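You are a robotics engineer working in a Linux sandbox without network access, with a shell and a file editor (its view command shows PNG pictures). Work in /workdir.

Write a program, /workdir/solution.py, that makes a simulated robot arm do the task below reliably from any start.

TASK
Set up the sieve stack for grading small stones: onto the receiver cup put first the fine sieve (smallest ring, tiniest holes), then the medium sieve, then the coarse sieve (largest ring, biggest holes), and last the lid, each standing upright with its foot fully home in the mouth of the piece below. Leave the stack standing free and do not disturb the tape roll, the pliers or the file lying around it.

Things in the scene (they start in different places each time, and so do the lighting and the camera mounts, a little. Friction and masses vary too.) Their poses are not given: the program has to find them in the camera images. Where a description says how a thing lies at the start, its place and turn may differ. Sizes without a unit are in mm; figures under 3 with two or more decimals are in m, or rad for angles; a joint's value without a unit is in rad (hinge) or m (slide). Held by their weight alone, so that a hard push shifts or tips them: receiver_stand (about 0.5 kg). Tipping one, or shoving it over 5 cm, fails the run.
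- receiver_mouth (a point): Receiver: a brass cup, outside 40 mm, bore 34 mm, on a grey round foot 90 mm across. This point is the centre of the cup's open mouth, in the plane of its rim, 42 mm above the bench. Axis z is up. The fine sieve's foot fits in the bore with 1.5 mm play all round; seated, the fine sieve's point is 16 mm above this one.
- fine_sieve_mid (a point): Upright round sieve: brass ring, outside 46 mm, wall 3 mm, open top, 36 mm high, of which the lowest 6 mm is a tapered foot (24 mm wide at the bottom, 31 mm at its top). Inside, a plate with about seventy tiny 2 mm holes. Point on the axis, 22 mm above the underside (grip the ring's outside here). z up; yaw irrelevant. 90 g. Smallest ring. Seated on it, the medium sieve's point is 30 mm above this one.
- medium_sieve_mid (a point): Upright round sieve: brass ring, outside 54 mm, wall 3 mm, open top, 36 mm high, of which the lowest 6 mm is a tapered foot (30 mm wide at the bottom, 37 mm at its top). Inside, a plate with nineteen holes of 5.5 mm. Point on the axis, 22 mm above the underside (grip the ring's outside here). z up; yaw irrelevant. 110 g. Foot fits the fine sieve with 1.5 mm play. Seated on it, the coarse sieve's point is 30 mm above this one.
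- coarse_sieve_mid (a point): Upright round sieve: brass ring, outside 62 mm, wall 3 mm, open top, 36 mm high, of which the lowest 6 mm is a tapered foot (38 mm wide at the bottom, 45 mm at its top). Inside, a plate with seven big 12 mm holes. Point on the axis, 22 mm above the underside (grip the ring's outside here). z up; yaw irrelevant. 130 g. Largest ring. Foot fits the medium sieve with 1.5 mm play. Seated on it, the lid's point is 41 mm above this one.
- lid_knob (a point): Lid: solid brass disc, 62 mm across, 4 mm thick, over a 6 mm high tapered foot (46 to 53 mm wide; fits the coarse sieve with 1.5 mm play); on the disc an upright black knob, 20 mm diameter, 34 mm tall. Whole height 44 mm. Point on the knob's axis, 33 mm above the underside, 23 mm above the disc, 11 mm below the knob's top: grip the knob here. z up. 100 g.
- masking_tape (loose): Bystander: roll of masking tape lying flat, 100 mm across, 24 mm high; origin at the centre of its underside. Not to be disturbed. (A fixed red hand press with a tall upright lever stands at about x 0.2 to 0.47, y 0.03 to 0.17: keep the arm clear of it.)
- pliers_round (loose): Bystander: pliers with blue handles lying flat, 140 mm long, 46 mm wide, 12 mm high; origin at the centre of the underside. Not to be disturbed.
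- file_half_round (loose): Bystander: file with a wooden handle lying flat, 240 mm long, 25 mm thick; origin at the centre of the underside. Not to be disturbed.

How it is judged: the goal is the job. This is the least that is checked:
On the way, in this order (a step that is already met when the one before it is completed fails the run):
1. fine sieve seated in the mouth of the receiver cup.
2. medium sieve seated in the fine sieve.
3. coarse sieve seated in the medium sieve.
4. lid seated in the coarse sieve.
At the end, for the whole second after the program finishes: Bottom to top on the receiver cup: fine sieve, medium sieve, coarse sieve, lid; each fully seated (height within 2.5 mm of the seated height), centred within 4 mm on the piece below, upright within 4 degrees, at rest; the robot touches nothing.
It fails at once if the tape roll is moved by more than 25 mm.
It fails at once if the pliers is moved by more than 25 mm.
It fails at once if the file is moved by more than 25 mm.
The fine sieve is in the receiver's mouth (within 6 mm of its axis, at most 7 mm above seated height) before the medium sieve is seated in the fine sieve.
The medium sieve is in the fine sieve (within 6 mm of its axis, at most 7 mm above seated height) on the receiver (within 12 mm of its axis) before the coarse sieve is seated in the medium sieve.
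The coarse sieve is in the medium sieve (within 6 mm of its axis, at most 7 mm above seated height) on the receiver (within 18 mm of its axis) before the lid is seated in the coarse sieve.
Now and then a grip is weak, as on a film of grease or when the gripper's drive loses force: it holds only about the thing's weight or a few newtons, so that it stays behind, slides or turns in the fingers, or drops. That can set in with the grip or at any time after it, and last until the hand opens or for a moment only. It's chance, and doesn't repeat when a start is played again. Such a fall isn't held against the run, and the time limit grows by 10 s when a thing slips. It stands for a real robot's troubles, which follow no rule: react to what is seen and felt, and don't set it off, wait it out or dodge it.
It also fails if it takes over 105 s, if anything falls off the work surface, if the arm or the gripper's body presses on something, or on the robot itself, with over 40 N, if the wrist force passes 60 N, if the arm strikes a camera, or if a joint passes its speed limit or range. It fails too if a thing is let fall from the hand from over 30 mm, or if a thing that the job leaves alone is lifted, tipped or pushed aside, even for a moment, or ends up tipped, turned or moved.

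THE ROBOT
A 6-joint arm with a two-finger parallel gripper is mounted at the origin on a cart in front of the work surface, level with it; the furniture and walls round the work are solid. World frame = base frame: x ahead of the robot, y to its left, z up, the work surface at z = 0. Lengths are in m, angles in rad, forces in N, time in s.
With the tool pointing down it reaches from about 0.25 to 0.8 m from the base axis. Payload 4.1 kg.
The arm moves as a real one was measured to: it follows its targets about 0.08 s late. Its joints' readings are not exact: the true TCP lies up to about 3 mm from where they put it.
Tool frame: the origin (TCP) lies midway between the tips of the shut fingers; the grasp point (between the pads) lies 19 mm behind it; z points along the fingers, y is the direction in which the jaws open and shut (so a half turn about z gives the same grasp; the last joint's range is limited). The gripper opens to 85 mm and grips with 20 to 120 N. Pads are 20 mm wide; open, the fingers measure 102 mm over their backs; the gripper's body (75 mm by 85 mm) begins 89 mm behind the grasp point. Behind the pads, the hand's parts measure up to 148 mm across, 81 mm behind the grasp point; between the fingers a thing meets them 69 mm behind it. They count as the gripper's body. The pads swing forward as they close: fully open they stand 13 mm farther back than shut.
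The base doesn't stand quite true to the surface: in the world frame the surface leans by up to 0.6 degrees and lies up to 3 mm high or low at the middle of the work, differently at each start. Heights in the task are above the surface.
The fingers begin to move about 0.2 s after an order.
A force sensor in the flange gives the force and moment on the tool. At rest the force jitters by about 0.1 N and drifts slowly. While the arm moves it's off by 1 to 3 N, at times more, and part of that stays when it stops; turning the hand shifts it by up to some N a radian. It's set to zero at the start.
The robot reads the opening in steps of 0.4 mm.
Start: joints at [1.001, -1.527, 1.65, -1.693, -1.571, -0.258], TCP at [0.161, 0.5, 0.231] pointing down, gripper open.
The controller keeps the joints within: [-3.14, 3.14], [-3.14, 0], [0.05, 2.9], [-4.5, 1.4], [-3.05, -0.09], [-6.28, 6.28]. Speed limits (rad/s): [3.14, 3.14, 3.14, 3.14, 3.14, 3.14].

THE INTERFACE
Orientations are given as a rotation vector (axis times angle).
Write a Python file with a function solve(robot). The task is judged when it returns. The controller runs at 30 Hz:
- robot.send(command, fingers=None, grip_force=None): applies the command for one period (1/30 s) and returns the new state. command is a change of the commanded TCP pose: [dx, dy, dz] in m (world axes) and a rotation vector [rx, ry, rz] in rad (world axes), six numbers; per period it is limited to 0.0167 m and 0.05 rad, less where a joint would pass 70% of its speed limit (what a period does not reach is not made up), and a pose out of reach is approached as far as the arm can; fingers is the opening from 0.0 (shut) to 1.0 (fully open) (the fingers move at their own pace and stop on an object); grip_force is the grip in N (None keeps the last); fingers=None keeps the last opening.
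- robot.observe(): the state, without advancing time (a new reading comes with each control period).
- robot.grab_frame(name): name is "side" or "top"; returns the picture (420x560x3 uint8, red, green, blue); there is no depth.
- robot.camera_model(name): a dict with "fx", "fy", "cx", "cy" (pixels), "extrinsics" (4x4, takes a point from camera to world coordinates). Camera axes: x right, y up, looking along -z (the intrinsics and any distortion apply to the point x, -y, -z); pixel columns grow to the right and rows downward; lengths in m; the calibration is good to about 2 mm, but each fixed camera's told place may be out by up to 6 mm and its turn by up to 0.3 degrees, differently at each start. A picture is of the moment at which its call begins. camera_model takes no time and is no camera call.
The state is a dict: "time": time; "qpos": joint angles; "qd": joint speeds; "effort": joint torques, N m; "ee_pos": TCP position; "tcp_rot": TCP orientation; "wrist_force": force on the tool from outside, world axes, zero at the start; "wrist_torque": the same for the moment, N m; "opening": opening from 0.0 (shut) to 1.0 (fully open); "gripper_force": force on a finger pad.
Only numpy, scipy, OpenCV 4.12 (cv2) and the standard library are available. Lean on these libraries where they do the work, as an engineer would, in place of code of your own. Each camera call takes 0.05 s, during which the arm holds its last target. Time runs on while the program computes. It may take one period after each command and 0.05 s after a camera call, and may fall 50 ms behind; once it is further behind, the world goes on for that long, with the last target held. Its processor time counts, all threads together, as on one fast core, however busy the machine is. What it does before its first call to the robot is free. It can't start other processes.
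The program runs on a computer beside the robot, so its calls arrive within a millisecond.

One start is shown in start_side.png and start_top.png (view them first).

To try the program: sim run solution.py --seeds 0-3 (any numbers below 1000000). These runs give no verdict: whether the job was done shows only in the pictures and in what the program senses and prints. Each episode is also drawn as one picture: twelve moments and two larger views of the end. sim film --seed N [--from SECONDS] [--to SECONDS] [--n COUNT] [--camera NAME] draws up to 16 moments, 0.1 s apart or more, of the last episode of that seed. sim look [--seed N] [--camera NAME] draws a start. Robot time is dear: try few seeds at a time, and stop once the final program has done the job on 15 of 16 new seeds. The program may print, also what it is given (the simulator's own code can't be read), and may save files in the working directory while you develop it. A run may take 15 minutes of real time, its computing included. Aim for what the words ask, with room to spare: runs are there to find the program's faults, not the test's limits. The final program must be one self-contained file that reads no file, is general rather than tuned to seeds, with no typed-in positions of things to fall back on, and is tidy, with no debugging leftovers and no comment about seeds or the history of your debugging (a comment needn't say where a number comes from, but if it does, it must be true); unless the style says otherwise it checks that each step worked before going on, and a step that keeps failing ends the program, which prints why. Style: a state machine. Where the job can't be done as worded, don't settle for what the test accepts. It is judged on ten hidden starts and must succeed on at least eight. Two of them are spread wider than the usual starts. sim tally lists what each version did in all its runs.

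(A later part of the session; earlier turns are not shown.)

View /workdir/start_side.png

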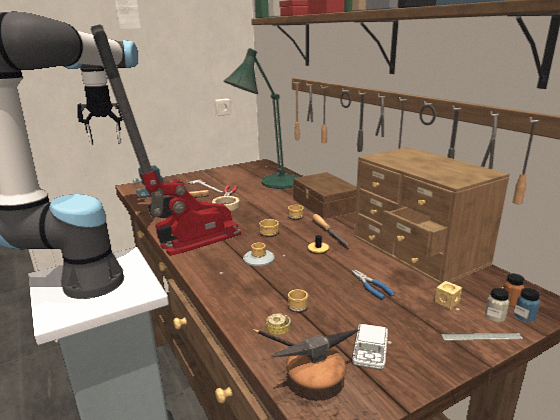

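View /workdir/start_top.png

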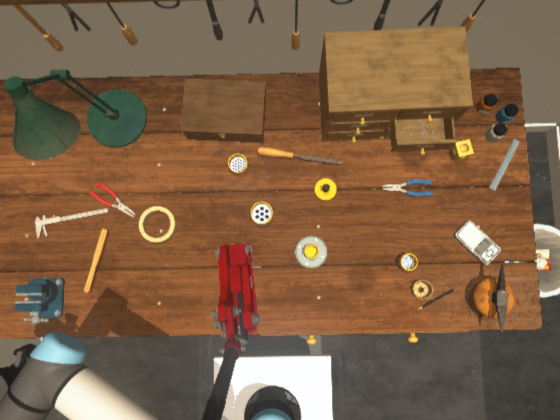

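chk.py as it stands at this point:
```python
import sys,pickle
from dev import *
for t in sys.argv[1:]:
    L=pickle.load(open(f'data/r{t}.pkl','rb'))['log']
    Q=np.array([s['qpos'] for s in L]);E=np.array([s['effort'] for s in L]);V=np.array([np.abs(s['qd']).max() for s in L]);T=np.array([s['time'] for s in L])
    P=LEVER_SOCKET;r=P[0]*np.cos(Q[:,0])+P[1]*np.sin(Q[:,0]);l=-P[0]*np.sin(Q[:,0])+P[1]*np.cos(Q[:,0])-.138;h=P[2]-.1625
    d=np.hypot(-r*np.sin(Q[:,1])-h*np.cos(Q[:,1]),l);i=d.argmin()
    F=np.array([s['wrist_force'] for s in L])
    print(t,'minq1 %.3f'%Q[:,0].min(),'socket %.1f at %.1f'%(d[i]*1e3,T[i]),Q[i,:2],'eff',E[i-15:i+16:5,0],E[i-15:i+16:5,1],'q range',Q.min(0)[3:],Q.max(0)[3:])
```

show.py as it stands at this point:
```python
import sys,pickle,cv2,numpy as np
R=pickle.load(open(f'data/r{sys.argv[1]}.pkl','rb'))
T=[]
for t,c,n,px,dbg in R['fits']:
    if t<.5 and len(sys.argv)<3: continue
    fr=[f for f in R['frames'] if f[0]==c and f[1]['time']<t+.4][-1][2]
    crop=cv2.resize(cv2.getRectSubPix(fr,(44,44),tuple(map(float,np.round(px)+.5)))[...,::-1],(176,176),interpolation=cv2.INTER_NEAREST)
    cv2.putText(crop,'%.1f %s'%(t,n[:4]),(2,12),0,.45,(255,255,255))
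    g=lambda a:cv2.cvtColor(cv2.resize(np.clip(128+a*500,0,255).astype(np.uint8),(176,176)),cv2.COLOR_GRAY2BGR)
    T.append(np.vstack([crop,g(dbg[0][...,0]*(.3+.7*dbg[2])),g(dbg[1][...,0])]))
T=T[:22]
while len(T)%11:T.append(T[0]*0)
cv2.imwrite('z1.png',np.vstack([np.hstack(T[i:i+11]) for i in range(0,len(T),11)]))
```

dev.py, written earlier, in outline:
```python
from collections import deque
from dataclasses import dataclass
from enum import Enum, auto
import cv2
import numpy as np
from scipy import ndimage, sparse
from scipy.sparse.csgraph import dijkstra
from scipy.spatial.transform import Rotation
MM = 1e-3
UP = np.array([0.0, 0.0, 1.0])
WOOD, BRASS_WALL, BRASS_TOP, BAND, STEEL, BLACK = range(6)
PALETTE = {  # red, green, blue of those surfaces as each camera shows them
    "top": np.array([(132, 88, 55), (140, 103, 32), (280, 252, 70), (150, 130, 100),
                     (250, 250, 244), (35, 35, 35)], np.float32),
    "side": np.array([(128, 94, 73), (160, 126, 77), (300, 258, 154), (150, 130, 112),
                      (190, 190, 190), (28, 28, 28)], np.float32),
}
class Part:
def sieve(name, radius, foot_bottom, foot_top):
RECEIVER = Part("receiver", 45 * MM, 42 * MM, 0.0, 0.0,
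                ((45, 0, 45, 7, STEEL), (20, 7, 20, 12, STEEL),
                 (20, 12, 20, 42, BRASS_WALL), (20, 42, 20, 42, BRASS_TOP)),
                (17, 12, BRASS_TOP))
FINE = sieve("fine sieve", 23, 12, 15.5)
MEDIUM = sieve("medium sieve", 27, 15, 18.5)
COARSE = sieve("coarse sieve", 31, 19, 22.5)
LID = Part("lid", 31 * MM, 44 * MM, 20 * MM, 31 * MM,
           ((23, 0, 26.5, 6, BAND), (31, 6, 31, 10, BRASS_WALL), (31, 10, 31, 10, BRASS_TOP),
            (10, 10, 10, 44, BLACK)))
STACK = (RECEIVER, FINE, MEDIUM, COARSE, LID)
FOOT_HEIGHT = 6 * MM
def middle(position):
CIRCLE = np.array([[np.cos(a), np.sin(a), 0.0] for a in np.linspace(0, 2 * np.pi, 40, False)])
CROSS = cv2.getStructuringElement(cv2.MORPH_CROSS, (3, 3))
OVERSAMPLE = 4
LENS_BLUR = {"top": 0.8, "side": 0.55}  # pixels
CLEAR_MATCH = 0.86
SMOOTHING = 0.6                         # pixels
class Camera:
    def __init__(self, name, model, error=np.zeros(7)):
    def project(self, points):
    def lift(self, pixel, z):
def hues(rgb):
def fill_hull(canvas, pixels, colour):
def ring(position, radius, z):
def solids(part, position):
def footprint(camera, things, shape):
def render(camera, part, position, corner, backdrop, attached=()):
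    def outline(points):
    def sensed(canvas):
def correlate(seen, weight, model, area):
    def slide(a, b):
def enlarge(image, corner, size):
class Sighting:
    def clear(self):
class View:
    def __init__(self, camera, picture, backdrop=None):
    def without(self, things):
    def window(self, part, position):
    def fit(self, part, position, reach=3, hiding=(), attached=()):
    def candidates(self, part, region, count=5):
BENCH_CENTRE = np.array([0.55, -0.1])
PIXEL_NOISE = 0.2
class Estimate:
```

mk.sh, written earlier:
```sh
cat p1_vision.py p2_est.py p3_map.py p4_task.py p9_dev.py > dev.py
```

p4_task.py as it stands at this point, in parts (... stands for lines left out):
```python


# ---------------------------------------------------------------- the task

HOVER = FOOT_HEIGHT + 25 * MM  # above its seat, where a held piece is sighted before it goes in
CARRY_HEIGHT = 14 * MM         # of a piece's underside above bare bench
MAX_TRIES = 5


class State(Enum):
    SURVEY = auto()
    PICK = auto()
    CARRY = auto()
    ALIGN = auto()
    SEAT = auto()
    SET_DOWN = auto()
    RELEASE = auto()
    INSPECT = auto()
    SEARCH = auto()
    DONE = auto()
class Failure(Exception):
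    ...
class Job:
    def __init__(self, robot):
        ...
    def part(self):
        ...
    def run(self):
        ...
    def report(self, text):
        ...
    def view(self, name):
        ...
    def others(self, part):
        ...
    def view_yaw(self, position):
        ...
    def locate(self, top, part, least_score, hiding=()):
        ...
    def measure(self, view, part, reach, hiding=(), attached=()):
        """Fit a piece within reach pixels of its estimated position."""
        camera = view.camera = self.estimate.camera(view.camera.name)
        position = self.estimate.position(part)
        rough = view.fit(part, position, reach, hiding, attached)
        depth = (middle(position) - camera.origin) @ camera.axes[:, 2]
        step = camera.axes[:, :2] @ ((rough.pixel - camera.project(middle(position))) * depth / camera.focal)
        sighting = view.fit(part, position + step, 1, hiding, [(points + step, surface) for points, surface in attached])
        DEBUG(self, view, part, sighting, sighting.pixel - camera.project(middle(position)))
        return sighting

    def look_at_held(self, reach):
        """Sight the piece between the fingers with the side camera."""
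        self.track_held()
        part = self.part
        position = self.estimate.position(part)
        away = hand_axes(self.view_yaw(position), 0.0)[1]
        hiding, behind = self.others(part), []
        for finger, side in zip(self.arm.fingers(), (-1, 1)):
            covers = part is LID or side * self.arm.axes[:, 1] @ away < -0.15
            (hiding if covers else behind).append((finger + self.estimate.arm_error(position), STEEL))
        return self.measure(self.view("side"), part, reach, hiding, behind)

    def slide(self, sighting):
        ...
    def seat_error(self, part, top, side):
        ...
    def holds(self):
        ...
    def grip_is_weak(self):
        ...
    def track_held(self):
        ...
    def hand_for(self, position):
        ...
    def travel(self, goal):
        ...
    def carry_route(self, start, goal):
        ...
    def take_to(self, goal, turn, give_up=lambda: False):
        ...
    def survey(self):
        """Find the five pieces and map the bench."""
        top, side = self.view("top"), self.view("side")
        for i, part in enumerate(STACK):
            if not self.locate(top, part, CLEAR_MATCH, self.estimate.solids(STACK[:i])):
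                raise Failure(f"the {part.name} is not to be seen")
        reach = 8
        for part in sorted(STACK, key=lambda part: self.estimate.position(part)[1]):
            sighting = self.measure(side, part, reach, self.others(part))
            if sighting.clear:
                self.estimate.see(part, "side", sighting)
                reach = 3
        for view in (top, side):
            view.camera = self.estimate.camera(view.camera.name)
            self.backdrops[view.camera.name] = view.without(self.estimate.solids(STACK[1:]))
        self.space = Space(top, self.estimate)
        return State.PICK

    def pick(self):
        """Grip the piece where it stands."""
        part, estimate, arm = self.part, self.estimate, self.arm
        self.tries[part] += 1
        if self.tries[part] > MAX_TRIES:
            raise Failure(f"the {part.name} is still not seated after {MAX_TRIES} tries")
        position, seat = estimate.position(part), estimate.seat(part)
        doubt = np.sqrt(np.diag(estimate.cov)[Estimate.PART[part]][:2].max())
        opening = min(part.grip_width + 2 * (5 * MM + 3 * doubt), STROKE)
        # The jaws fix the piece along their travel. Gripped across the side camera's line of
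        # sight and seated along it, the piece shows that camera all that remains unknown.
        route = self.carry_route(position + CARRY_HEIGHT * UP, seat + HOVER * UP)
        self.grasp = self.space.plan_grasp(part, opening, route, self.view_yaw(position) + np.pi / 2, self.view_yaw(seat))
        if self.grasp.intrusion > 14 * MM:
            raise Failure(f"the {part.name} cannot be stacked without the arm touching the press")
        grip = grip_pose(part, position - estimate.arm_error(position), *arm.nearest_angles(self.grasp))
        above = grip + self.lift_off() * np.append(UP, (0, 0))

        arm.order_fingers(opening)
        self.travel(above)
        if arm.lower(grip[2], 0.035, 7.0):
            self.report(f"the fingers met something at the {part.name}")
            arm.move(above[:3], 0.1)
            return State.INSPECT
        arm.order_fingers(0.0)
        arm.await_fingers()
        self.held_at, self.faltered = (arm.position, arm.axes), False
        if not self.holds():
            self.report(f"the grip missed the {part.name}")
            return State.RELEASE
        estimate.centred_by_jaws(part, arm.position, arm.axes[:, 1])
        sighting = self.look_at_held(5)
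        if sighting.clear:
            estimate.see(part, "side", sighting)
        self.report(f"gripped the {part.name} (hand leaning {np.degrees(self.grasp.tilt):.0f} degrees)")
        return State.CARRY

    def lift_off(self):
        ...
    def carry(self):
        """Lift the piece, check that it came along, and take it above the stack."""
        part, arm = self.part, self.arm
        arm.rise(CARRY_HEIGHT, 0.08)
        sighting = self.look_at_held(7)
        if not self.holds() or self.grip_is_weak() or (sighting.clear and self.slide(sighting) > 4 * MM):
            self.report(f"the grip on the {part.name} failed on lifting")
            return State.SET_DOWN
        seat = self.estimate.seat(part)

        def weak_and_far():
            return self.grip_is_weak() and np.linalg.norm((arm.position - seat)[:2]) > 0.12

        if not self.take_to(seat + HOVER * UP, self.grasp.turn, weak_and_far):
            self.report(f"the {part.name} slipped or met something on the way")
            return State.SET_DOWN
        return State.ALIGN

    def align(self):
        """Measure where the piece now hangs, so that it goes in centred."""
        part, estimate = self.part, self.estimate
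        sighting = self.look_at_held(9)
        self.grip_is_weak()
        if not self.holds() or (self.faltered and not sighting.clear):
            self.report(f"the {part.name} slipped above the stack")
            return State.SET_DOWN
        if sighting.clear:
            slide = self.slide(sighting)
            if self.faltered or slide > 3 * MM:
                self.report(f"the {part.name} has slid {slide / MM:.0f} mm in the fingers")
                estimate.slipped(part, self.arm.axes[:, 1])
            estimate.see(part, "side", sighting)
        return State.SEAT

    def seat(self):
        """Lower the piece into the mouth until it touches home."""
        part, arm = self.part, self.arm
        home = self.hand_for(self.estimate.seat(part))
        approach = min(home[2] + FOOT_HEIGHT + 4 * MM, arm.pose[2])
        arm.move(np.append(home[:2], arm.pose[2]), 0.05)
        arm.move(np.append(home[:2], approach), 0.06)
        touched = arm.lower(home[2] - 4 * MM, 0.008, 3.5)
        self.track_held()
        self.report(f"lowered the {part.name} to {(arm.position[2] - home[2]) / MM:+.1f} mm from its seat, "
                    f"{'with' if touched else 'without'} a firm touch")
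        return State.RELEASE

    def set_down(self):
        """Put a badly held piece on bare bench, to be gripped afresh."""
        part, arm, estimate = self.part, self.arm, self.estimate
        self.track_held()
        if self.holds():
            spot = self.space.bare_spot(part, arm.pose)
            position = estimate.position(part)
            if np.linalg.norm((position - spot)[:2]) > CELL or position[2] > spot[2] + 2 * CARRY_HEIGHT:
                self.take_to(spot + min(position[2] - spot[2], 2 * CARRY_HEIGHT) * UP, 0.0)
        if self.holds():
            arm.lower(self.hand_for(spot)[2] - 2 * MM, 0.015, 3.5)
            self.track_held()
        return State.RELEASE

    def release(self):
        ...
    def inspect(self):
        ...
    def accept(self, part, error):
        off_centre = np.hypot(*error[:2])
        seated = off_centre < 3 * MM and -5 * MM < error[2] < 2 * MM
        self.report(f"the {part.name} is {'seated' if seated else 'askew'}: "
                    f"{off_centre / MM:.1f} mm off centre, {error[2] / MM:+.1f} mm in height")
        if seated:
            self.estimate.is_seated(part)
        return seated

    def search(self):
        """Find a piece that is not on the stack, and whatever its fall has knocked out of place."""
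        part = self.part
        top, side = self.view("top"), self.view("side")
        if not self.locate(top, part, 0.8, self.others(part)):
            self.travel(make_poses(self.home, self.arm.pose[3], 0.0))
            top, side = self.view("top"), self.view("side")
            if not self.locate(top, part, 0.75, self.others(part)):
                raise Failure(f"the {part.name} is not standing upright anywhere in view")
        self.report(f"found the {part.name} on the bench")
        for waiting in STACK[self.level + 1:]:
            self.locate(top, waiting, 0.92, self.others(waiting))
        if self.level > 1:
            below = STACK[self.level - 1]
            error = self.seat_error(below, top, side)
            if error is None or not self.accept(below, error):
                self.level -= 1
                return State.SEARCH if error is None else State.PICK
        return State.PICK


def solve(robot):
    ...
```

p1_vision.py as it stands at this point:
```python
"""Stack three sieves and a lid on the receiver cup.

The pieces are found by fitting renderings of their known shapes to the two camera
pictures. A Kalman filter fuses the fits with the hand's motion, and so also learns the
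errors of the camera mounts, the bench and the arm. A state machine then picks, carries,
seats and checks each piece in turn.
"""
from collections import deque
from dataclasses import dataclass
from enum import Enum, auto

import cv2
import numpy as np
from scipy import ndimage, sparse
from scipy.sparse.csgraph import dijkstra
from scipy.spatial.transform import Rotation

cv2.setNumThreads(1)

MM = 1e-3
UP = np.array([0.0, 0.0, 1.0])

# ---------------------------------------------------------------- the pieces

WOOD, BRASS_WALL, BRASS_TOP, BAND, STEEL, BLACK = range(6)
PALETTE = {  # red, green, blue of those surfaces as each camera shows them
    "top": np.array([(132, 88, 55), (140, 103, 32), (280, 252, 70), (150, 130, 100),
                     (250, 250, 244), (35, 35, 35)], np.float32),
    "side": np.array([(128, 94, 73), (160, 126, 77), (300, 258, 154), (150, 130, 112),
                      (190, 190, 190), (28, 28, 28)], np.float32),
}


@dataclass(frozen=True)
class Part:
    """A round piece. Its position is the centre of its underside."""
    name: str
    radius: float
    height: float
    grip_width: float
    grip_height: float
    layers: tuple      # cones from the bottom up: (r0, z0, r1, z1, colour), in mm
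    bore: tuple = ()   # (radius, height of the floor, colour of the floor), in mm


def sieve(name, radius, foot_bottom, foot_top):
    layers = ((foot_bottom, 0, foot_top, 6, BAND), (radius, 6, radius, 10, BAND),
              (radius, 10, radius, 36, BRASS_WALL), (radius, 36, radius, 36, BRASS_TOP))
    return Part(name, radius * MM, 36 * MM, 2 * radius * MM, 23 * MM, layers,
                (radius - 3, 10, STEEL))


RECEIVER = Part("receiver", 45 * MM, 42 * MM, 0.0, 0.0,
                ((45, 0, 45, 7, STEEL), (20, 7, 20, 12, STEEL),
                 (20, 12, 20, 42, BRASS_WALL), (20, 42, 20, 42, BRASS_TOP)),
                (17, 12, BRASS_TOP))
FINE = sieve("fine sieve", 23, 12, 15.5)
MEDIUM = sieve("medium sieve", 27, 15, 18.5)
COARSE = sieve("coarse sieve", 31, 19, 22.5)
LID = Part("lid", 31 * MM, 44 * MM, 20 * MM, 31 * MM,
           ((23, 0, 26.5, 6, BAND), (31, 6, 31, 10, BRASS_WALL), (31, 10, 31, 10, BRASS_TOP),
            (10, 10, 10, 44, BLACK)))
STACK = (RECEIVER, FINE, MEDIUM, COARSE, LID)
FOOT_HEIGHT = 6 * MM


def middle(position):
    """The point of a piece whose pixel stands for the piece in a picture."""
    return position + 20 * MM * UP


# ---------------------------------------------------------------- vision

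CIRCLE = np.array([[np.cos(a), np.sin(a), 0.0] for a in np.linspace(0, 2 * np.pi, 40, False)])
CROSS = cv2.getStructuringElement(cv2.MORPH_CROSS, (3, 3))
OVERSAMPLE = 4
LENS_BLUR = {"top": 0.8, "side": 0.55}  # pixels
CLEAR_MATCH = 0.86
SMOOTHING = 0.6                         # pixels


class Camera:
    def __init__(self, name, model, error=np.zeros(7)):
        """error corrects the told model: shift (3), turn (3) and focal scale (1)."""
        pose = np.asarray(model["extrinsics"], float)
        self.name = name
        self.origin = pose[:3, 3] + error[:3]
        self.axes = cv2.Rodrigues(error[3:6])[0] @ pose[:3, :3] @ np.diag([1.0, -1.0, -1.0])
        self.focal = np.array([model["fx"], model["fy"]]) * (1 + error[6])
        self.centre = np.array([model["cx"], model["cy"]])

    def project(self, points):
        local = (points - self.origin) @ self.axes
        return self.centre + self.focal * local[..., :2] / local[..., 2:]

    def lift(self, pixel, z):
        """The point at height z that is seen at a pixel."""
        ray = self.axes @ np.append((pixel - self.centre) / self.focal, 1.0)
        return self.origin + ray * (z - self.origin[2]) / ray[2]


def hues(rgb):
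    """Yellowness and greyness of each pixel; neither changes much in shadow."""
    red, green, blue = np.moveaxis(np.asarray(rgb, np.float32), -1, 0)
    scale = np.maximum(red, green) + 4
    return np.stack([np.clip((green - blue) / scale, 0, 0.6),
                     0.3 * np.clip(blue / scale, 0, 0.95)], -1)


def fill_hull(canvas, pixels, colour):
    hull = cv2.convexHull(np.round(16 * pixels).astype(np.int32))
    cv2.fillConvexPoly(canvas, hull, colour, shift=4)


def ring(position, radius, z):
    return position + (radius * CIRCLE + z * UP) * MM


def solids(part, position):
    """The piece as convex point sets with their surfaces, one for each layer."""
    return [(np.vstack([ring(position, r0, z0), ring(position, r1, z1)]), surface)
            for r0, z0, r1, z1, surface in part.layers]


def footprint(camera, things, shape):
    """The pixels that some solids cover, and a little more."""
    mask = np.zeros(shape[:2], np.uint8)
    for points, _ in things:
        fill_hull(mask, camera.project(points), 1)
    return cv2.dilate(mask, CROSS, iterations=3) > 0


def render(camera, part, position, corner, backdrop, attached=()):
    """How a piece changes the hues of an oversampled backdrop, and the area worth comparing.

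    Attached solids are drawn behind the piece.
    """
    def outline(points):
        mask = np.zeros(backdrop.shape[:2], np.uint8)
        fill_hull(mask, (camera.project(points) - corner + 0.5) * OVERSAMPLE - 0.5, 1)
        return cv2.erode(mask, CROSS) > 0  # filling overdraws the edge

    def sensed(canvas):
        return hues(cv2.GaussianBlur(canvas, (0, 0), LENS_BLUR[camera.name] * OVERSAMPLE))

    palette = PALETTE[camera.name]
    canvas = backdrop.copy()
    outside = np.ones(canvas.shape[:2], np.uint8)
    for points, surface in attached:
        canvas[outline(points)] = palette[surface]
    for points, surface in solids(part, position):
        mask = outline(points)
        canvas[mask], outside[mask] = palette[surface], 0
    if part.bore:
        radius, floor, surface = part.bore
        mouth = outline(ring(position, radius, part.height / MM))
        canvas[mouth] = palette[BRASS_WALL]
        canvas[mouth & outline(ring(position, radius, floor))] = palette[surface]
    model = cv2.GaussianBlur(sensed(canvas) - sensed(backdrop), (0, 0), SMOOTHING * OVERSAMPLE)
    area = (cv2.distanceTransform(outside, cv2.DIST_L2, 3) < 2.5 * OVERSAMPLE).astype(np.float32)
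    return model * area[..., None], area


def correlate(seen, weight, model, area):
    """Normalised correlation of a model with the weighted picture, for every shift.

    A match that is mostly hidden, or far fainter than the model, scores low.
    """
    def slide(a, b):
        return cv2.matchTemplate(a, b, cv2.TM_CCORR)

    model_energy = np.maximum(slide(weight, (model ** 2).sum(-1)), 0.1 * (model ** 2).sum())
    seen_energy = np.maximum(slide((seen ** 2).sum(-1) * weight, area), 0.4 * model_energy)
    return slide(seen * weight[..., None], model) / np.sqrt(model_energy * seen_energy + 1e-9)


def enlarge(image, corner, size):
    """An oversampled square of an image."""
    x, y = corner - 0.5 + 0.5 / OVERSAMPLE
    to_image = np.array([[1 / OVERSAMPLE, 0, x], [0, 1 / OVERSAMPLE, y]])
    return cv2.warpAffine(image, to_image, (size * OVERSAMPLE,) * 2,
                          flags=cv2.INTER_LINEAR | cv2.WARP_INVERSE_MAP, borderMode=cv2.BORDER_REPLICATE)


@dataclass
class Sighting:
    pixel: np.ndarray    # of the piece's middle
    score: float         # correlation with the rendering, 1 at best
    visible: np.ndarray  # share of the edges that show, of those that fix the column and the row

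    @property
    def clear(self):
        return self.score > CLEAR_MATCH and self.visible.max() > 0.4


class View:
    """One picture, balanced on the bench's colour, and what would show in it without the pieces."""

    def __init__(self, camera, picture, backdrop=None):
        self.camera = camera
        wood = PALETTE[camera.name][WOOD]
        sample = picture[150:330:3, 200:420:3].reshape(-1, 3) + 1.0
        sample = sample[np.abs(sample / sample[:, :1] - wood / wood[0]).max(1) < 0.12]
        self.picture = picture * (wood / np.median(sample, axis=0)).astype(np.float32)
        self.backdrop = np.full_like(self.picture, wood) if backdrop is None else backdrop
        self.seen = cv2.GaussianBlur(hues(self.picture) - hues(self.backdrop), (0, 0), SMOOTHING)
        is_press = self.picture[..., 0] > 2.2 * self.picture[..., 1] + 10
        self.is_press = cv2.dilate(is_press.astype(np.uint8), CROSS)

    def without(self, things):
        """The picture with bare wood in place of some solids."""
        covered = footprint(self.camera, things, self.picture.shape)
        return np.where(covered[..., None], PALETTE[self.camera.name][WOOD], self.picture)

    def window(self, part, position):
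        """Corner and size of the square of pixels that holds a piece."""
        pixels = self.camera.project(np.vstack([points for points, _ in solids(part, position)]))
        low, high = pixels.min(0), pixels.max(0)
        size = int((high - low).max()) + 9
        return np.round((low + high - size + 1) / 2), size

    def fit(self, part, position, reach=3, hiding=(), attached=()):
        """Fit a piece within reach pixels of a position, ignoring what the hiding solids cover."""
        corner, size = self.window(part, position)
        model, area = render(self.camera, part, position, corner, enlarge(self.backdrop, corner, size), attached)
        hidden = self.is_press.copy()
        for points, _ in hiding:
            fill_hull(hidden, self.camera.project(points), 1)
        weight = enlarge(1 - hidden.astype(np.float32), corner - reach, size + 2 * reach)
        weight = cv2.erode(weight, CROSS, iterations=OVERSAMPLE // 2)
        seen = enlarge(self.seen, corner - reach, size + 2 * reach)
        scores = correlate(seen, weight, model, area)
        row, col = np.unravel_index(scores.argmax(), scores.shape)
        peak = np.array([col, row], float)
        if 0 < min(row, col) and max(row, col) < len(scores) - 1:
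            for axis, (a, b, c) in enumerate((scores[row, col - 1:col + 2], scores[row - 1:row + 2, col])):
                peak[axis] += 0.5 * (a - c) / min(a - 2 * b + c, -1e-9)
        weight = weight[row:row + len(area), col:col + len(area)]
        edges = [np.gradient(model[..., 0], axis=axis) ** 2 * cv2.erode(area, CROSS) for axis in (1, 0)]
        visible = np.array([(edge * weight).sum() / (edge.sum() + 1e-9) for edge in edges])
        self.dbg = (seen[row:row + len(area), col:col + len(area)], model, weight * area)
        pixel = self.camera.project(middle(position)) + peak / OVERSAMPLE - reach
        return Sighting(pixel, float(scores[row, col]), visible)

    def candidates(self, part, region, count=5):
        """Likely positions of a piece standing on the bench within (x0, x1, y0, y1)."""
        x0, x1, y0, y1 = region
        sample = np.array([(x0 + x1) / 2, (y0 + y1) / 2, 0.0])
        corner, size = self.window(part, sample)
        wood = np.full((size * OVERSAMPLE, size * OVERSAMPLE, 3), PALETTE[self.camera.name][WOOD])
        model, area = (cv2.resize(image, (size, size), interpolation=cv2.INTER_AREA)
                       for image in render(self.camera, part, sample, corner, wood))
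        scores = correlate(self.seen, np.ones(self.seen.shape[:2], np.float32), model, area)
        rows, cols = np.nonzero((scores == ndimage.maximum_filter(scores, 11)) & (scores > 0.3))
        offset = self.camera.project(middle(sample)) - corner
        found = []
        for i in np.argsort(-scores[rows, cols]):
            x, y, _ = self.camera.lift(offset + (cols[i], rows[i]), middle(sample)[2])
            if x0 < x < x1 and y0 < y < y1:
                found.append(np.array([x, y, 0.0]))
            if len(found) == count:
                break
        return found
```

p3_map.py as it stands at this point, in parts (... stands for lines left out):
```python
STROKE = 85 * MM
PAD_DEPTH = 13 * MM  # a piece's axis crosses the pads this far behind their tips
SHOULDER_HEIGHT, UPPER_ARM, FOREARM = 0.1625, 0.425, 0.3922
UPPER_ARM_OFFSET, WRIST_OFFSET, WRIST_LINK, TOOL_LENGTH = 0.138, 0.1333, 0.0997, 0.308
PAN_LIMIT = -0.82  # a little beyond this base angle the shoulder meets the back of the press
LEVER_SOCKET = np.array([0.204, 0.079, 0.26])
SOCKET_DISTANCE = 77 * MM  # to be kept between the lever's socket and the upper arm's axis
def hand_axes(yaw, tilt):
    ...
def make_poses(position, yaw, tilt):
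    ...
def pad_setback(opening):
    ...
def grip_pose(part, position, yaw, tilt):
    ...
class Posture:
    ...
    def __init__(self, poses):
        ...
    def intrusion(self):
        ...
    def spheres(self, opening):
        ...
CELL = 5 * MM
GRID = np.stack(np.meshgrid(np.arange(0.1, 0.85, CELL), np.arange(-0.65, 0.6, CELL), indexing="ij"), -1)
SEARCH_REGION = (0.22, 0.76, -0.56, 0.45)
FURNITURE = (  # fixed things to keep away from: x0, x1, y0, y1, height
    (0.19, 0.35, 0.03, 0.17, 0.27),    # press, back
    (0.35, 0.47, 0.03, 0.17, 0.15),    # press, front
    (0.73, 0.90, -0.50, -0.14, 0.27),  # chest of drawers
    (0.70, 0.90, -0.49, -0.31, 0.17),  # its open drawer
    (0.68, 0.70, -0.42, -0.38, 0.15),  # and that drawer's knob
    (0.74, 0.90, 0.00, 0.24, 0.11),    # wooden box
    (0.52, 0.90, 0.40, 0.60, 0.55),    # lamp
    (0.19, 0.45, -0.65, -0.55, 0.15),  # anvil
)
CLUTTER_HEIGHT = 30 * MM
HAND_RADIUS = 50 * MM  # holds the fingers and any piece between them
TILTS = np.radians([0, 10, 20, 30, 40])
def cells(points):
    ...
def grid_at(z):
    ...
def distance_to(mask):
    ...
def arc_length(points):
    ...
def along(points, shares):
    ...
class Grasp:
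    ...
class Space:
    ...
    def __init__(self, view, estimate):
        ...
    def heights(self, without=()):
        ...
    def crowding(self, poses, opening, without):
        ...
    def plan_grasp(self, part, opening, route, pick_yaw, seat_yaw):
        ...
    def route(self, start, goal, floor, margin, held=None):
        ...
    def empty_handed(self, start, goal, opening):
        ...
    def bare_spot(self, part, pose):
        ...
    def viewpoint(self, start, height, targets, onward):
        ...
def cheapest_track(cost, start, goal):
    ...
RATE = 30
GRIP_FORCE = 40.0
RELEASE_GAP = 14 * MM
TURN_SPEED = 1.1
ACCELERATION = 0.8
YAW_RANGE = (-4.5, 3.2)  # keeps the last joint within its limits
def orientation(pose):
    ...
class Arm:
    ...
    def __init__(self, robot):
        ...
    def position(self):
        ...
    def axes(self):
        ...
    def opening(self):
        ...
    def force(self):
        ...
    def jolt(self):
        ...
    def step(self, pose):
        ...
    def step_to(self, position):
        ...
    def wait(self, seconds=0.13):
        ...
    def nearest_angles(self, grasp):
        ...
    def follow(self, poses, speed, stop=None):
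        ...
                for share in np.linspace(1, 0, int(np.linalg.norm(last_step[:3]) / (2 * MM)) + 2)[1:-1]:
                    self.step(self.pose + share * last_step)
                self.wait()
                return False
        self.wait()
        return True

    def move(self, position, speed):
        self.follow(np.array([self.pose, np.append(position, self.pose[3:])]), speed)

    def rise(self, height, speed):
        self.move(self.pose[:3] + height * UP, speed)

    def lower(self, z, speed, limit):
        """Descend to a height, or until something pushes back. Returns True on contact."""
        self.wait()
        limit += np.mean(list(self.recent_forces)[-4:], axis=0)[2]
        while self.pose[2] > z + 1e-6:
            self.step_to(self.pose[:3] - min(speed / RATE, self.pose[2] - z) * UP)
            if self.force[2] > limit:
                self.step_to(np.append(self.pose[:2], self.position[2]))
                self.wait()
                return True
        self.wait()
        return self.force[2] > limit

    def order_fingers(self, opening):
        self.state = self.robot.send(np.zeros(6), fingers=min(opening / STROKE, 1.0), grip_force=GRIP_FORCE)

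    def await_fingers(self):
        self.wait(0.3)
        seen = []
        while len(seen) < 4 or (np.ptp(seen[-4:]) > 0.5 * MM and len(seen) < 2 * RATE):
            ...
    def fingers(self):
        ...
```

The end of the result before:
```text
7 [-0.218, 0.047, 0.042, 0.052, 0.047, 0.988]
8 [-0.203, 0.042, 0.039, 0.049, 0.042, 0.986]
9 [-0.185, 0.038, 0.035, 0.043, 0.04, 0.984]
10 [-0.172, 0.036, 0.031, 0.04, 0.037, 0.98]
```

```bash
cd /workdir; sed -i 's/error\[2\] < 2 \* MM/error[2] < 1.5 * MM/' p4_task.py; sh mk.sh; sim run dev.py --seeds 0,6,8,11 > run.txt; grep -v " fit " run.txt | cut -c1-190
```

```text
seed 0: ran (62.85 s, 1.02 s of it while the program computed)
  peaks (forces smoothed over 0.04 s; joint_speed as a share of its limit): {'wrist_N': 14.51, 'joint_speed': 0.48}
  printed:
      6.8 s  gripped the fine sieve (hand leaning 20 degrees)
     14.4 s  lowered the fine sieve to -0.5 mm from its seat, with a firm touch
     17.7 s  the fine sieve is seated: 0.0 mm off centre, -0.2 mm in height
     21.6 s  gripped the medium sieve (hand leaning 0 degrees)
     28.0 s  lowered the medium sieve to -0.2 mm from its seat, with a firm touch
     31.3 s  the medium sieve is seated: 1.2 mm off centre, +0.3 mm in height
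     35.4 s  gripped the coarse sieve (hand leaning 0 degrees)
     42.2 s  lowered the coarse sieve to +0.2 mm from its seat, with a firm touch
     45.5 s  the coarse sieve is seated: 1.6 mm off centre, +0.2 mm in height
     50.5 s  gripped the lid (hand leaning 30 degrees)
     58.3 s  lowered the lid to -1.2 mm from its seat, with a firm touch
     61.3 s  the lid is seated: 2.7 mm off centre, -0.0 mm in height
     61.3 s  the stack is complete
    rec 53978 [-2.72 -0.23 -0.32  0.51  2.25  0.51 -0.27 -0.36  0.97  1.15 -1.24 -0.85 -0.72  0.3  -0.51 -1.98  5.33 -0.28  0.01  0.49  0.06 -0.12  0.19]
seed 6: ran (59.56 s, 1.12 s of it while the program computed)
  peaks (forces smoothed over 0.04 s; joint_speed as a share of its limit): {'wrist_N': 10.45, 'joint_speed': 0.49}
  printed:
      6.1 s  gripped the fine sieve (hand leaning 20 degrees)
     12.3 s  lowered the fine sieve to -1.1 mm from its seat, with a firm touch
     15.9 s  the fine sieve is seated: 0.5 mm off centre, -1.4 mm in height
     19.7 s  gripped the medium sieve (hand leaning 20 degrees)
     26.6 s  lowered the medium sieve to -0.8 mm from its seat, with a firm touch
     30.2 s  the medium sieve is seated: 0.7 mm off centre, -1.3 mm in height
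     34.3 s  gripped the coarse sieve (hand leaning 20 degrees)
     40.4 s  lowered the coarse sieve to -0.6 mm from its seat, with a firm touch
     44.0 s  the coarse sieve is seated: 0.8 mm off centre, -1.6 mm in height
     47.8 s  gripped the lid (hand leaning 20 degrees)
     54.4 s  lowered the lid to +0.0 mm from its seat, with a firm touch
     58.0 s  the lid is seated: 0.6 mm off centre, +0.1 mm in height
     58.0 s  the stack is complete
    rec 33877 [-1.03  0.25 -1.44  1.08  1.11 -1.17  1.92 -1.98 -1.02 -2.09 -1.14  0.7   2.07 -0.65  2.27 -7.08  0.08  1.2  -1.05 -0.98  0.23 -0.19 -0.64]
seed 8: ran (57.35 s, 1.05 s of it while the program computed)
  peaks (forces smoothed over 0.04 s; joint_speed as a share of its limit): {'wrist_N': 10.88, 'joint_speed': 0.4}
  printed:
      6.1 s  gripped the fine sieve (hand leaning 10 degrees)
     12.1 s  lowered the fine sieve to -0.8 mm from its seat, with a firm touch
     15.1 s  the fine sieve is seated: 1.1 mm off centre, -0.5 mm in height
     19.4 s  gripped the medium sieve (hand leaning 10 degrees)
     26.1 s  lowered the medium sieve to -0.5 mm from its seat, with a firm touch
     29.2 s  the medium sieve is seated: 1.1 mm off centre, -0.5 mm in height
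     33.3 s  gripped the coarse sieve (hand leaning 30 degrees)
     39.1 s  lowered the coarse sieve to -1.1 mm from its seat, with a firm touch
     42.2 s  the coarse sieve is seated: 1.3 mm off centre, -0.5 mm in height
     47.0 s  gripped the lid (hand leaning 10 degrees)
     52.8 s  lowered the lid to -0.6 mm from its seat, with a firm touch
     55.8 s  the lid is seated: 1.3 mm off centre, +0.3 mm in height
     55.8 s  the stack is complete
    rec 34199 [-0.78  0.78 -0.51  0.08  0.59  1.11  0.32 -4.14  2.64  0.5   2.56 -1.26  1.08  0.72 -0.01 -4.48 -2.72 -0.39 -1.02  0.15  0.52 -0.79  0.12]
seed 11: ran (70.38 s, 1.42 s of it while the program computed)
  peaks (forces smoothed over 0.04 s; joint_speed as a share of its limit): {'wrist_N': 14.72, 'joint_speed': 0.43}
  printed:
      6.9 s  gripped the fine sieve (hand leaning 10 degrees)
      7.6 s  the grip on the fine sieve failed on lifting
     13.1 s  found the fine sieve on the bench
     18.4 s  gripped the fine sieve (hand leaning 10 degrees)
     24.5 s  lowered the fine sieve to -1.4 mm from its seat, with a firm touch
     27.6 s  the fine sieve is seated: 1.0 mm off centre, -1.0 mm in height
     31.8 s  gripped the medium sieve (hand leaning 20 degrees)
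     38.0 s  lowered the medium sieve to -1.3 mm from its seat, with a firm touch
     41.8 s  the medium sieve is seated: 1.4 mm off centre, -1.0 mm in height
     46.0 s  gripped the coarse sieve (hand leaning 10 degrees)
     52.8 s  lowered the coarse sieve to -0.7 mm from its seat, with a firm touch
     55.9 s  the coarse sieve is seated: 0.4 mm off centre, -0.9 mm in height
     60.0 s  gripped the lid (hand leaning 0 degrees)
     65.8 s  lowered the lid to -1.1 mm from its seat, with a firm touch
     68.9 s  the lid is seated: 0.2 mm off centre, +0.0 mm in height
     68.9 s  the stack is complete
    rec 34975 [ 2.81  0.09  1.07  0.28 -1.83  0.77 -0.88 -3.    1.12 -1.35 -0.31  1.73 -2.3   0.36  0.17 -0.12 -2.45  0.14 -2.63  0.06  0.44  0.29  0.07]
seed 0 drawn, picture: /workdir/pics/film_23_0.png
seed 6 drawn, picture: /workdir/pics/film_23_6.png
seed 8 drawn, picture: /workdir/pics/film_23_8.png
seed 11 drawn, picture: /workdir/pics/film_23_11.png
4 run
```

```bash
cd /workdir; sed -n 1,52p run.txt | tail -24; python3 chk.py 53978 33877 34199 34975; python3 show.py 53978; python3 - <<'E'
import cv2,numpy as np
cv2.imwrite('z2.png',np.vstack([np.hstack([cv2.imread(f'pics/film_23_{s}.png')[760:1060] for s in p]) for p in((0,),(6,),(8,),(11,))]))
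E
```

View /workdir/z2.png

```text
            fit side coarse sieve [0.19 0.04] 0.98 [1. 1.]
            fit side coarse sieve [0.19 0.04] 0.99 [0.84 0.31]
     42.2 s  lowered the coarse sieve to +0.2 mm from its seat, with a firm touch
            fit top coarse sieve [-0.5 -0.4] 0.96 [1. 1.]
            fit top medium sieve [1.13 1.09] 0.78 [1. 1.]
            fit side coarse sieve [-0.05  0.06] 0.99 [0.76 0.4 ]
     45.5 s  the coarse sieve is seated: 1.6 mm off centre, +0.2 mm in height
            fit side lid [0.08 0.23] 0.99 [0.44 0.79]
     50.5 s  gripped the lid (hand leaning 30 degrees)
            fit side lid [0.08 0.06] 0.98 [0.44 0.8 ]
            fit side lid [0.05 0.07] 0.97 [0.52 0.9 ]
     58.3 s  lowered the lid to -1.2 mm from its seat, with a firm touch
            fit top lid [-0.86 -0.58] 0.99 [1. 1.]
            fit top coarse sieve [3. 3.] 0.25 [1. 1.]
            fit side lid [0.11 0.13] 0.99 [0.47 0.23]
     61.3 s  the lid is seated: 2.7 mm off centre, -0.0 mm in height
     61.3 s  the stack is complete
    rec 53978 [-2.72 -0.23 -0.32  0.51  2.25  0.51 -0.27 -0.36  0.97  1.15 -1.24 -0.85 -0.72  0.3  -0.51 -1.98  5.33 -0.28  0.01  0.49  0.06 -0.12  0.19]
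seed 6: ran (59.56 s, 1.12 s of it while the program computed)
  peaks (forces smoothed over 0.04 s; joint_speed as a share of its limit): {'wrist_N': 10.45, 'joint_speed': 0.49}
  printed:
            fit side receiver [-0.23 -3.91] 0.99 [1. 1.]
            fit side coarse sieve [0.06 1.12] 0.98 [1. 1.]
            fit side lid [0.25 0.06] 0.99 [1. 1.]
53978 minq1 -0.713 socket 75.0 at 50.1 [-0.67 -1.11] eff [-0.22 -0.24 -0.14 -0.2  -0.25 -0.14 -0.15] [-36.17 -36.47 -38.75 -36.73 -36.81 -35.55 -38.33] q range [-2.86 -2.09 -2.57] [-1.08 -1.38  0.73]
33877 minq1 -0.818 socket 78.5 at 33.9 [-0.47 -1.03] eff [-0.1  -0.09 -0.11  0.01  0.04 -0.3  -0.39] [-42.11 -42.19 -42.47 -42.8  -42.5  -41.38 -38.62] q range [-2.24 -1.92 -4.05] [-1.46 -1.22 -0.22]
34199 minq1 -0.819 socket 69.9 at 32.9 [-0.55 -1.01] eff [ 0.09  0.09  0.11  0.1   0.06 -0.17  0.13] [-40.59 -40.76 -43.25 -41.28 -41.08 -37.81 -38.47] q range [-2.89 -1.81 -1.84] [-1.59 -1.55  0.49]
34975 minq1 -0.787 socket 77.1 at 18.1 [-0.71 -1.15] eff [ 0.14 -0.01  0.13  0.08  0.19  0.12  0.19] [-37.22 -39.2  -37.55 -37.39 -37.44 -34.23 -40.52] q range [-2.43 -1.92 -2.03] [-1.57 -1.54  2.18]
```

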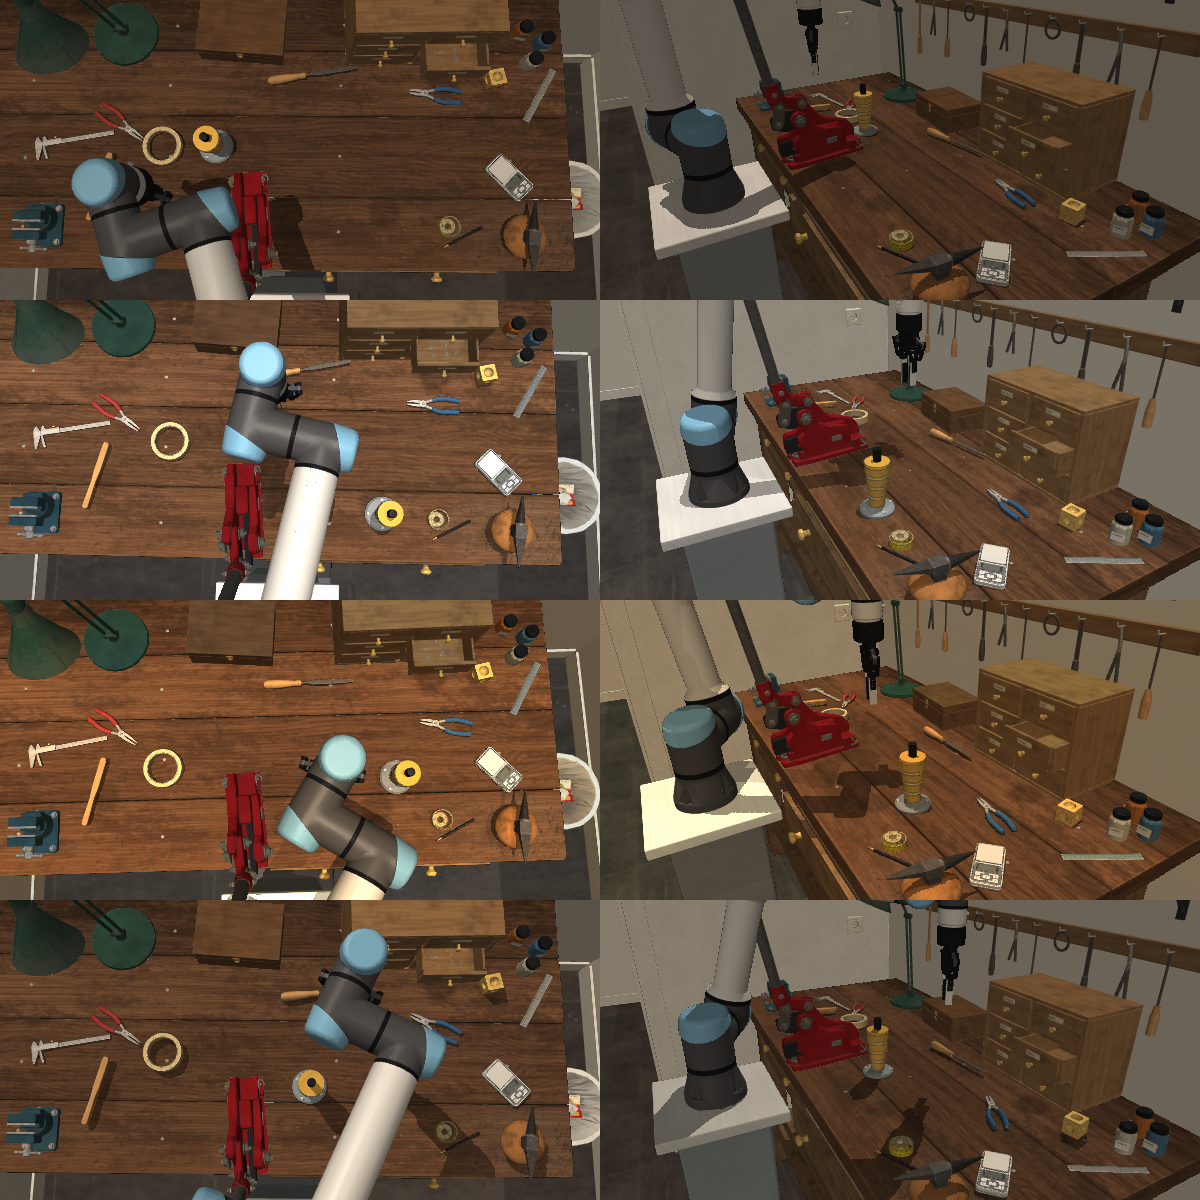

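```bash
cd /workdir; cat > t8.py <<'E'
from dev import *
import dev,sys
dev.DEBUG=lambda *a:None
for tag in sys.argv[1:]:
    R=pickle.load(open(f'data/r{tag}.pkl','rb'))
    class F:
        def observe(s):return R['frames'][0][1]
        def camera_model(s,n):return R['models'][n]
        def grab_frame(s,n):return [f for f in R['frames'] if f[0]==n][0][2]
    j=Job(F());j.survey();e=j.estimate;e.x=R['x'].copy();x0=e.x.copy()
    tops=[i for i,f in enumerate(R['frames']) if f[0]=='top'][-4:]
    for lv,i in zip(range(1,5),tops):
        p=STACK[lv];out=[]
        for c,k in(('top',i),('side',i+1)):
            v=View(e.camera(c),R['frames'][k][2],j.backdrops[c]);e.x=x0.copy();ref=v.camera.project(middle(e.position(p)))
            for d in((0,0,0),(3,0,0),(0,3,0),(0,-3,0)):
                e.x=x0.copy();e.x[e.PART[p]]+=np.array(d)*MM
                s=j.measure(v,p,6,attached=e.solids(STACK[1:lv])) if c=='top' else j.measure(v,p,5,j.others(p) if lv==4 else e.solids(STACK[:lv]))
                out.append(s.pixel-ref)
        print(tag,p.name[:4],np.array(out[:4]).ravel(),np.array(out[4:]).ravel())
E
python3 t8.py 53978 34199
```

```text
53978 fine [ 0.07  0.05  0.09 -0.08 -0.03  0.06  0.2   0.03] [-0.02  0.05 -0.02  0.03 -0.03  0.04 -0.02  0.09]
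53978 medi [ 0.04 -0.03  0.06 -0.09 -0.01  0.01  0.13 -0.05] [-0.   -0.02 -0.   -0.02 -0.02 -0.08  0.01  0.02]
53978 coar [-0.01 -0.02  0.01 -0.08 -0.05 -0.01  0.07 -0.03] [-0.04 -0.01 -0.01  0.   -0.06 -0.03 -0.02  0.  ]
53978 lid [-0.37 -0.25 -0.36 -0.64 -0.77 -0.26  0.03 -0.3 ] [ 0.09 -0.08  0.09 -0.08  0.1  -0.08  0.09 -0.08]
34199 fine [ 0.04  0.06  0.   -0.14 -0.11  0.04  0.16  0.08] [ 0.01  0.09 -0.01  0.08 -0.01  0.04 -0.    0.15]
34199 medi [ 0.03 -0.    0.   -0.13 -0.09 -0.01  0.06  0.02] [0.05 0.07 0.05 0.06 0.03 0.05 0.09 0.07]
34199 coar [-0.03  0.1  -0.04 -0.02 -0.15  0.09  0.06  0.1 ] [-0.06  0.17 -0.08  0.14 -0.07  0.12 -0.11  0.18]
34199 lid [ 0.22 -0.1   0.22 -0.54 -0.33 -0.08  0.73 -0.13] [ 0.04 -0.38  0.05 -0.39  0.09 -0.39  0.03 -0.37]
```

```bash
cd /workdir; python3 - <<'E'
s=open('p1_vision.py').read()
s=s.replace("""        sample = sample[np.abs(sample / sample[:, :1] - wood / wood[0]).max(1) < 0.12]
""","""        tint = np.abs(sample / sample[:, :1] - wood / wood[0]).max(1)
        sample = sample[tint <= max(0.12, np.quantile(tint, 0.3))]
""")
open('p1_vision.py','w').write(s)

s=open('p3_map.py').read()
s=s.replace("""    def move(self, position, speed):
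        self.follow(np.array([self.pose, np.append(position, self.pose[3:])]), speed)""","""    def move(self, position, speed, stop=None):
        return self.follow(np.array([self.pose, np.append(position, self.pose[3:])]), speed, stop)""")
a=s.index("    def lower(");b=s.index("    def order_fingers")
s=s[:a]+'''    def lower(self, z, speed, limit):
        """Descend to a height, or until something pushes back. Returns that push, or None."""
        self.wait()
        rest = np.mean(list(self.recent_forces)[-4:], axis=0)
        while self.pose[2] > z + 1e-6:
            self.step_to(self.pose[:3] - min(speed / RATE, self.pose[2] - z) * UP)
            push = self.force - rest
            if push[2] > limit:
                self.step_to(np.append(self.pose[:2], self.position[2]))
                self.wait()
                return push
        self.wait()
        return None

'''+s[b:]
open('p3_map.py','w').write(s)

s=open('p4_task.py').read()
a=s.index("        rough = view.fit");b=s.index("    def look_at_held")
s=s[:a]+'''        expected = camera.project(middle(position))
        pixel_size = (middle(position) - camera.origin) @ camera.axes[:, 2] / camera.focal
        sighting = view.fit(part, position, reach, hiding, attached)
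        for _ in range(5):  # each fit leans towards where it was rendered, so repeat from the result
            pixel = sighting.pixel
            step = camera.axes[:, :2] @ ((pixel - expected) * pixel_size)
            moved = [(points + step, surface) for points, surface in attached]
            sighting = view.fit(part, position + step, 1, hiding, moved)
            if np.abs(sighting.pixel - pixel).max() < 0.05:
                break
        DEBUG(self, view, part, sighting, sighting.pixel - expected)
        return sighting

'''+s[b:]
s=s.replace("self.locate(top, part, CLEAR_MATCH, self","self.locate(top, part, 0.8, self")
s=s.replace("if arm.lower(grip[2], 0.035, 7.0):","if arm.lower(grip[2], 0.035, 7.0) is not None:")
s=s.replace("""        arm.rise(CARRY_HEIGHT, 0.08)
        sighting = self.look_at_held(7)""","""        grip_z = arm.pose[2]
        arm.rise(CARRY_HEIGHT, 0.08)
        sighting = self.look_at_held(7)""")
s=s.replace("""failed on lifting")
            return State.SET_DOWN""","""failed on lifting")
            if self.holds():
                arm.lower(grip_z, 0.015, TOUCH_FORCE)
                self.track_held()
            return State.RELEASE""")
s=s.replace("""        if not self.holds() or (self.faltered and not sighting.clear):
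            self.report(f"the {part.name} slipped above the stack")
            return State.SET_DOWN""","""        if not self.holds():
            self.report(f"the {part.name} slipped out above the stack")
            return State.RELEASE""")
a=s.index("    def seat(self)");b=s.index("    def set_down")
s=s[:a]+'''    def seat(self):
        """Lower the piece into the mouth until it touches home."""
        part, arm = self.part, self.arm
        home = self.hand_for(self.estimate.seat(part))
        arm.move(np.append(home[:2], arm.pose[2]), 0.05)
        if not self.faltered:
            close_above = np.append(home[:2], min(home[2] + FOOT_HEIGHT + 4 * MM, arm.pose[2]))
            if self.grip_is_weak() or not arm.move(close_above, 0.06, self.grip_is_weak):
                return State.ALIGN
        for _ in range(4):
            push = arm.lower(home[2] - 4 * MM, 0.008, TOUCH_FORCE)
            gap = arm.position[2] - home[2]
            if push is None or gap < 1 * MM or np.hypot(*push[:2]) < 1.5 or not self.holds():
                break
            # The foot's taper has met the rim, and pushes towards the middle of the mouth.
            self.report(f"the {part.name} touched {gap / MM:.1f} mm early; moving it over")
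            arm.move(arm.pose[:3] + 1.5 * MM * np.append(push[:2] / np.hypot(*push[:2]), 0.5), 0.02)
        self.track_held()
        self.report(f"lowered the {part.name} to {gap / MM:+.1f} mm from its seat, "
                    f"{'without' if push is None else 'with'} a firm touch")
        return State.RELEASE

'''+s[b:]
s=s.replace("0.015, 3.5)","0.015, TOUCH_FORCE)").replace("MAX_TRIES = 5","TOUCH_FORCE = 3.5\nMAX_TRIES = 5").replace("off_centre < 3 * MM","off_centre < 3.5 * MM")
open('p4_task.py','w').write(s)
E
sh mk.sh; python3 t8.py 53978 | tail -1
python3 - <<'E'
s=open('dev.py').read()
s=s.replace("        home = self.hand_for(self.estimate.seat(part))\n","        home = self.hand_for(self.estimate.seat(part))\n        if self.tries[part]==1 and self.level in INJ: home=home+np.array(INJ[self.level])*MM\n")
s=s.replace("            gap = arm.position[2] - home[2]\n","            gap = arm.position[2] - home[2];print('   push',push,gap*1e3)\n")
open('inj1.py','w').write(s+"\nINJ={1:(4,0,0),2:(0,4,0),3:(-3,-3,0),4:(0,-4.5,0)}\n")
open('inj2.py','w').write(s+"\nINJ={1:(7,0,0),3:(-5,6,0)}\n")
E
sim run inj1.py --seeds 4 > i1.txt; sim run inj2.py --seeds 7 > i2.txt; grep -v "fit side" i1.txt i2.txt -h| cut -c1-170
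```

```text
53978 lid [-0.37 -0.25 -0.35 -0.63 -0.77 -0.24 -0.01 -0.28] [ 0.09 -0.08  0.09 -0.08  0.1  -0.08  0.09 -0.08]
seed 4: ran (77.18 s, 1.47 s of it while the program computed)
  peaks (forces smoothed over 0.04 s; joint_speed as a share of its limit): {'wrist_N': 11.82, 'joint_speed': 0.43}
  printed:
      5.8 s  gripped the fine sieve (hand leaning 0 degrees)
       push [-2.98  0.91  8.06] -0.2572699838930756
     11.7 s  lowered the fine sieve to -0.3 mm from its seat, with a firm touch
            fit top fine sieve [-0.17 -1.3 ] 0.99 [1. 1.]
            fit top receiver [-6.75 -7.  ] 0.57 [1. 1.]
     14.8 s  the fine sieve is askew: 3.6 mm off centre, -0.6 mm in height
     18.9 s  gripped the fine sieve (hand leaning 0 degrees)
       push [-0.02  0.33  3.64] 7.966785423991089
     23.4 s  lowered the fine sieve to +8.0 mm from its seat, with a firm touch
            fit top fine sieve [ 0.07 -0.74] 0.99 [1. 1.]
            fit top receiver [-6.25 -7.  ] 0.57 [1. 1.]
     26.4 s  the fine sieve is seated: 2.2 mm off centre, -0.5 mm in height
     31.2 s  gripped the medium sieve (hand leaning 20 degrees)
       push [ 0.71 -1.45  6.37] -0.9168288721449619
     37.6 s  lowered the medium sieve to -0.9 mm from its seat, with a firm touch
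            fit top medium sieve [-1.24  0.15] 0.98 [1. 1.]
            fit top fine sieve [ 1.18 -0.92] 0.87 [1. 1.]
     40.6 s  the medium sieve is seated: 3.0 mm off centre, -0.6 mm in height
     44.8 s  gripped the coarse sieve (hand leaning 0 degrees)
       push [-0.76  0.17  4.96] -0.4644847323485579
     50.7 s  lowered the coarse sieve to -0.5 mm from its seat, with a firm touch
            fit top coarse sieve [0.89 1.08] 0.98 [1. 1.]
            fit top medium sieve [-0.4   1.51] 0.89 [1. 1.]
     53.7 s  the coarse sieve is seated: 3.5 mm off centre, -0.8 mm in height
     57.9 s  gripped the lid (hand leaning 0 degrees)
     58.5 s  the grip on the lid failed on lifting
            fit top lid [0.41 0.03] 0.31 [1. 1.]
            fit top coarse sieve [0.12 0.2 ] 0.98 [1. 1.]
     62.9 s  found the lid on the bench
            fit top coarse sieve [0.75 0.93] 0.98 [1. 1.]
            fit top medium sieve [-0.5   1.44] 0.89 [1. 1.]
     62.9 s  the coarse sieve is seated: 2.9 mm off centre, -0.4 mm in height
     66.9 s  gripped the lid (hand leaning 0 degrees)
       push [-0.64 -0.63  3.77] -0.575054456835894
     72.6 s  lowered the lid to -0.6 mm from its seat, with a firm touch
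            fit top lid [ 0.01 -0.03] 1.00 [1. 1.]
            fit top coarse sieve [-0.13  0.13] 0.44 [1. 1.]
     75.6 s  the lid is seated: 0.1 mm off centre, +0.0 mm in height
     75.6 s  the stack is complete
    rec 21997 [ 2.46 -0.74  0.37 -0.9  -1.14  1.91 -0.14 -2.21  2.03 -0.86 -0.22 -1.47 -1.33  1.17  0.33 -5.22 -0.14  0.26 -1.12  0.01  0.53 -0.2   0.45]
seed 4 drawn, picture: /workdir/pics/film_24_4.png
1 run
seed 7: ran (78.95 s, 1.35 s of it while the program computed)
  peaks (forces smoothed over 0.04 s; joint_speed as a share of its limit): {'wrist_N': 12.7, 'joint_speed': 0.47}
  printed:
      6.6 s  gripped the fine sieve (hand leaning 10 degrees)
       push [-0.96  0.1   4.03] 6.502800378805705
     11.0 s  lowered the fine sieve to +6.5 mm from its seat, with a firm touch
            fit top fine sieve [ 0.1  -0.21] 0.99 [1. 1.]
            fit top receiver [-7. -7.] 0.59 [1. 1.]
     14.3 s  the fine sieve is askew: 0.4 mm off centre, +6.6 mm in height
     18.7 s  gripped the fine sieve (hand leaning 0 degrees)
     21.5 s  the fine sieve has slid 4 mm in the fingers
       push [ 0.18 -0.49  4.38] 4.265227584261337
     23.9 s  lowered the fine sieve to +4.3 mm from its seat, with a firm touch
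            fit top fine sieve [0.47 0.31] 0.99 [1. 1.]
            fit top receiver [-7. -7.] 0.58 [1. 1.]
     27.2 s  the fine sieve is seated: 1.5 mm off centre, +0.3 mm in height
     31.0 s  gripped the medium sieve (hand leaning 0 degrees)
       push [-1.04  0.47  6.32] -0.7029980563570681
     36.6 s  lowered the medium sieve to -0.7 mm from its seat, with a firm touch
            fit top medium sieve [ 0.04 -0.07] 0.99 [1. 1.]
            fit top fine sieve [ 0.88 -3.37] 0.84 [1. 1.]
     39.6 s  the medium sieve is seated: 0.2 mm off centre, +0.2 mm in height
     43.7 s  gripped the coarse sieve (hand leaning 0 degrees)
       push [-0.05  0.58  3.95] 5.845082743737781
     48.8 s  lowered the coarse sieve to +5.8 mm from its seat, with a firm touch
            fit top coarse sieve [-0.9   0.89] 0.95 [1. 1.]
            fit top medium sieve [ 1.3  -0.84] 0.89 [1. 1.]
     51.9 s  the coarse sieve is askew: 4.2 mm off centre, +5.2 mm in height
     56.1 s  gripped the coarse sieve (hand leaning 0 degrees)
     58.9 s  the coarse sieve has slid 4 mm in the fingers
       push [-0.43 -0.94  3.91] 2.8138010199405263
     61.5 s  lowered the coarse sieve to +2.8 mm from its seat, with a firm touch
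            fit top coarse sieve [-0.53 -0.61] 0.97 [1. 1.]
            fit top medium sieve [-0.3   0.81] 0.81 [1. 1.]
     64.4 s  the coarse sieve is seated: 2.0 mm off centre, +0.1 mm in height
     68.6 s  gripped the lid (hand leaning 10 degrees)
       push [0.52 0.63 4.5 ] -0.7597519685103304
     74.4 s  lowered the lid to -0.8 mm from its seat, with a firm touch
            fit top lid [-0.2  -0.02] 1.00 [1. 1.]
            fit top coarse sieve [-0.48  4.79] 0.32 [1. 1.]
     77.4 s  the lid is seated: 0.5 mm off centre, -0.0 mm in height
     77.4 s  the stack is complete
    rec 6350 [-1.41 -0.03 -0.56 -0.16  1.57 -0.97  0.49  0.49 -1.21  0.57 -1.12  0.54 -2.22 -1.64 -0.18  7.21  5.3  -0.42 -0.86  0.59  0.67 -0.8  -0.19]
seed 7 drawn, picture: /workdir/pics/film_25_7.png
1 run
```

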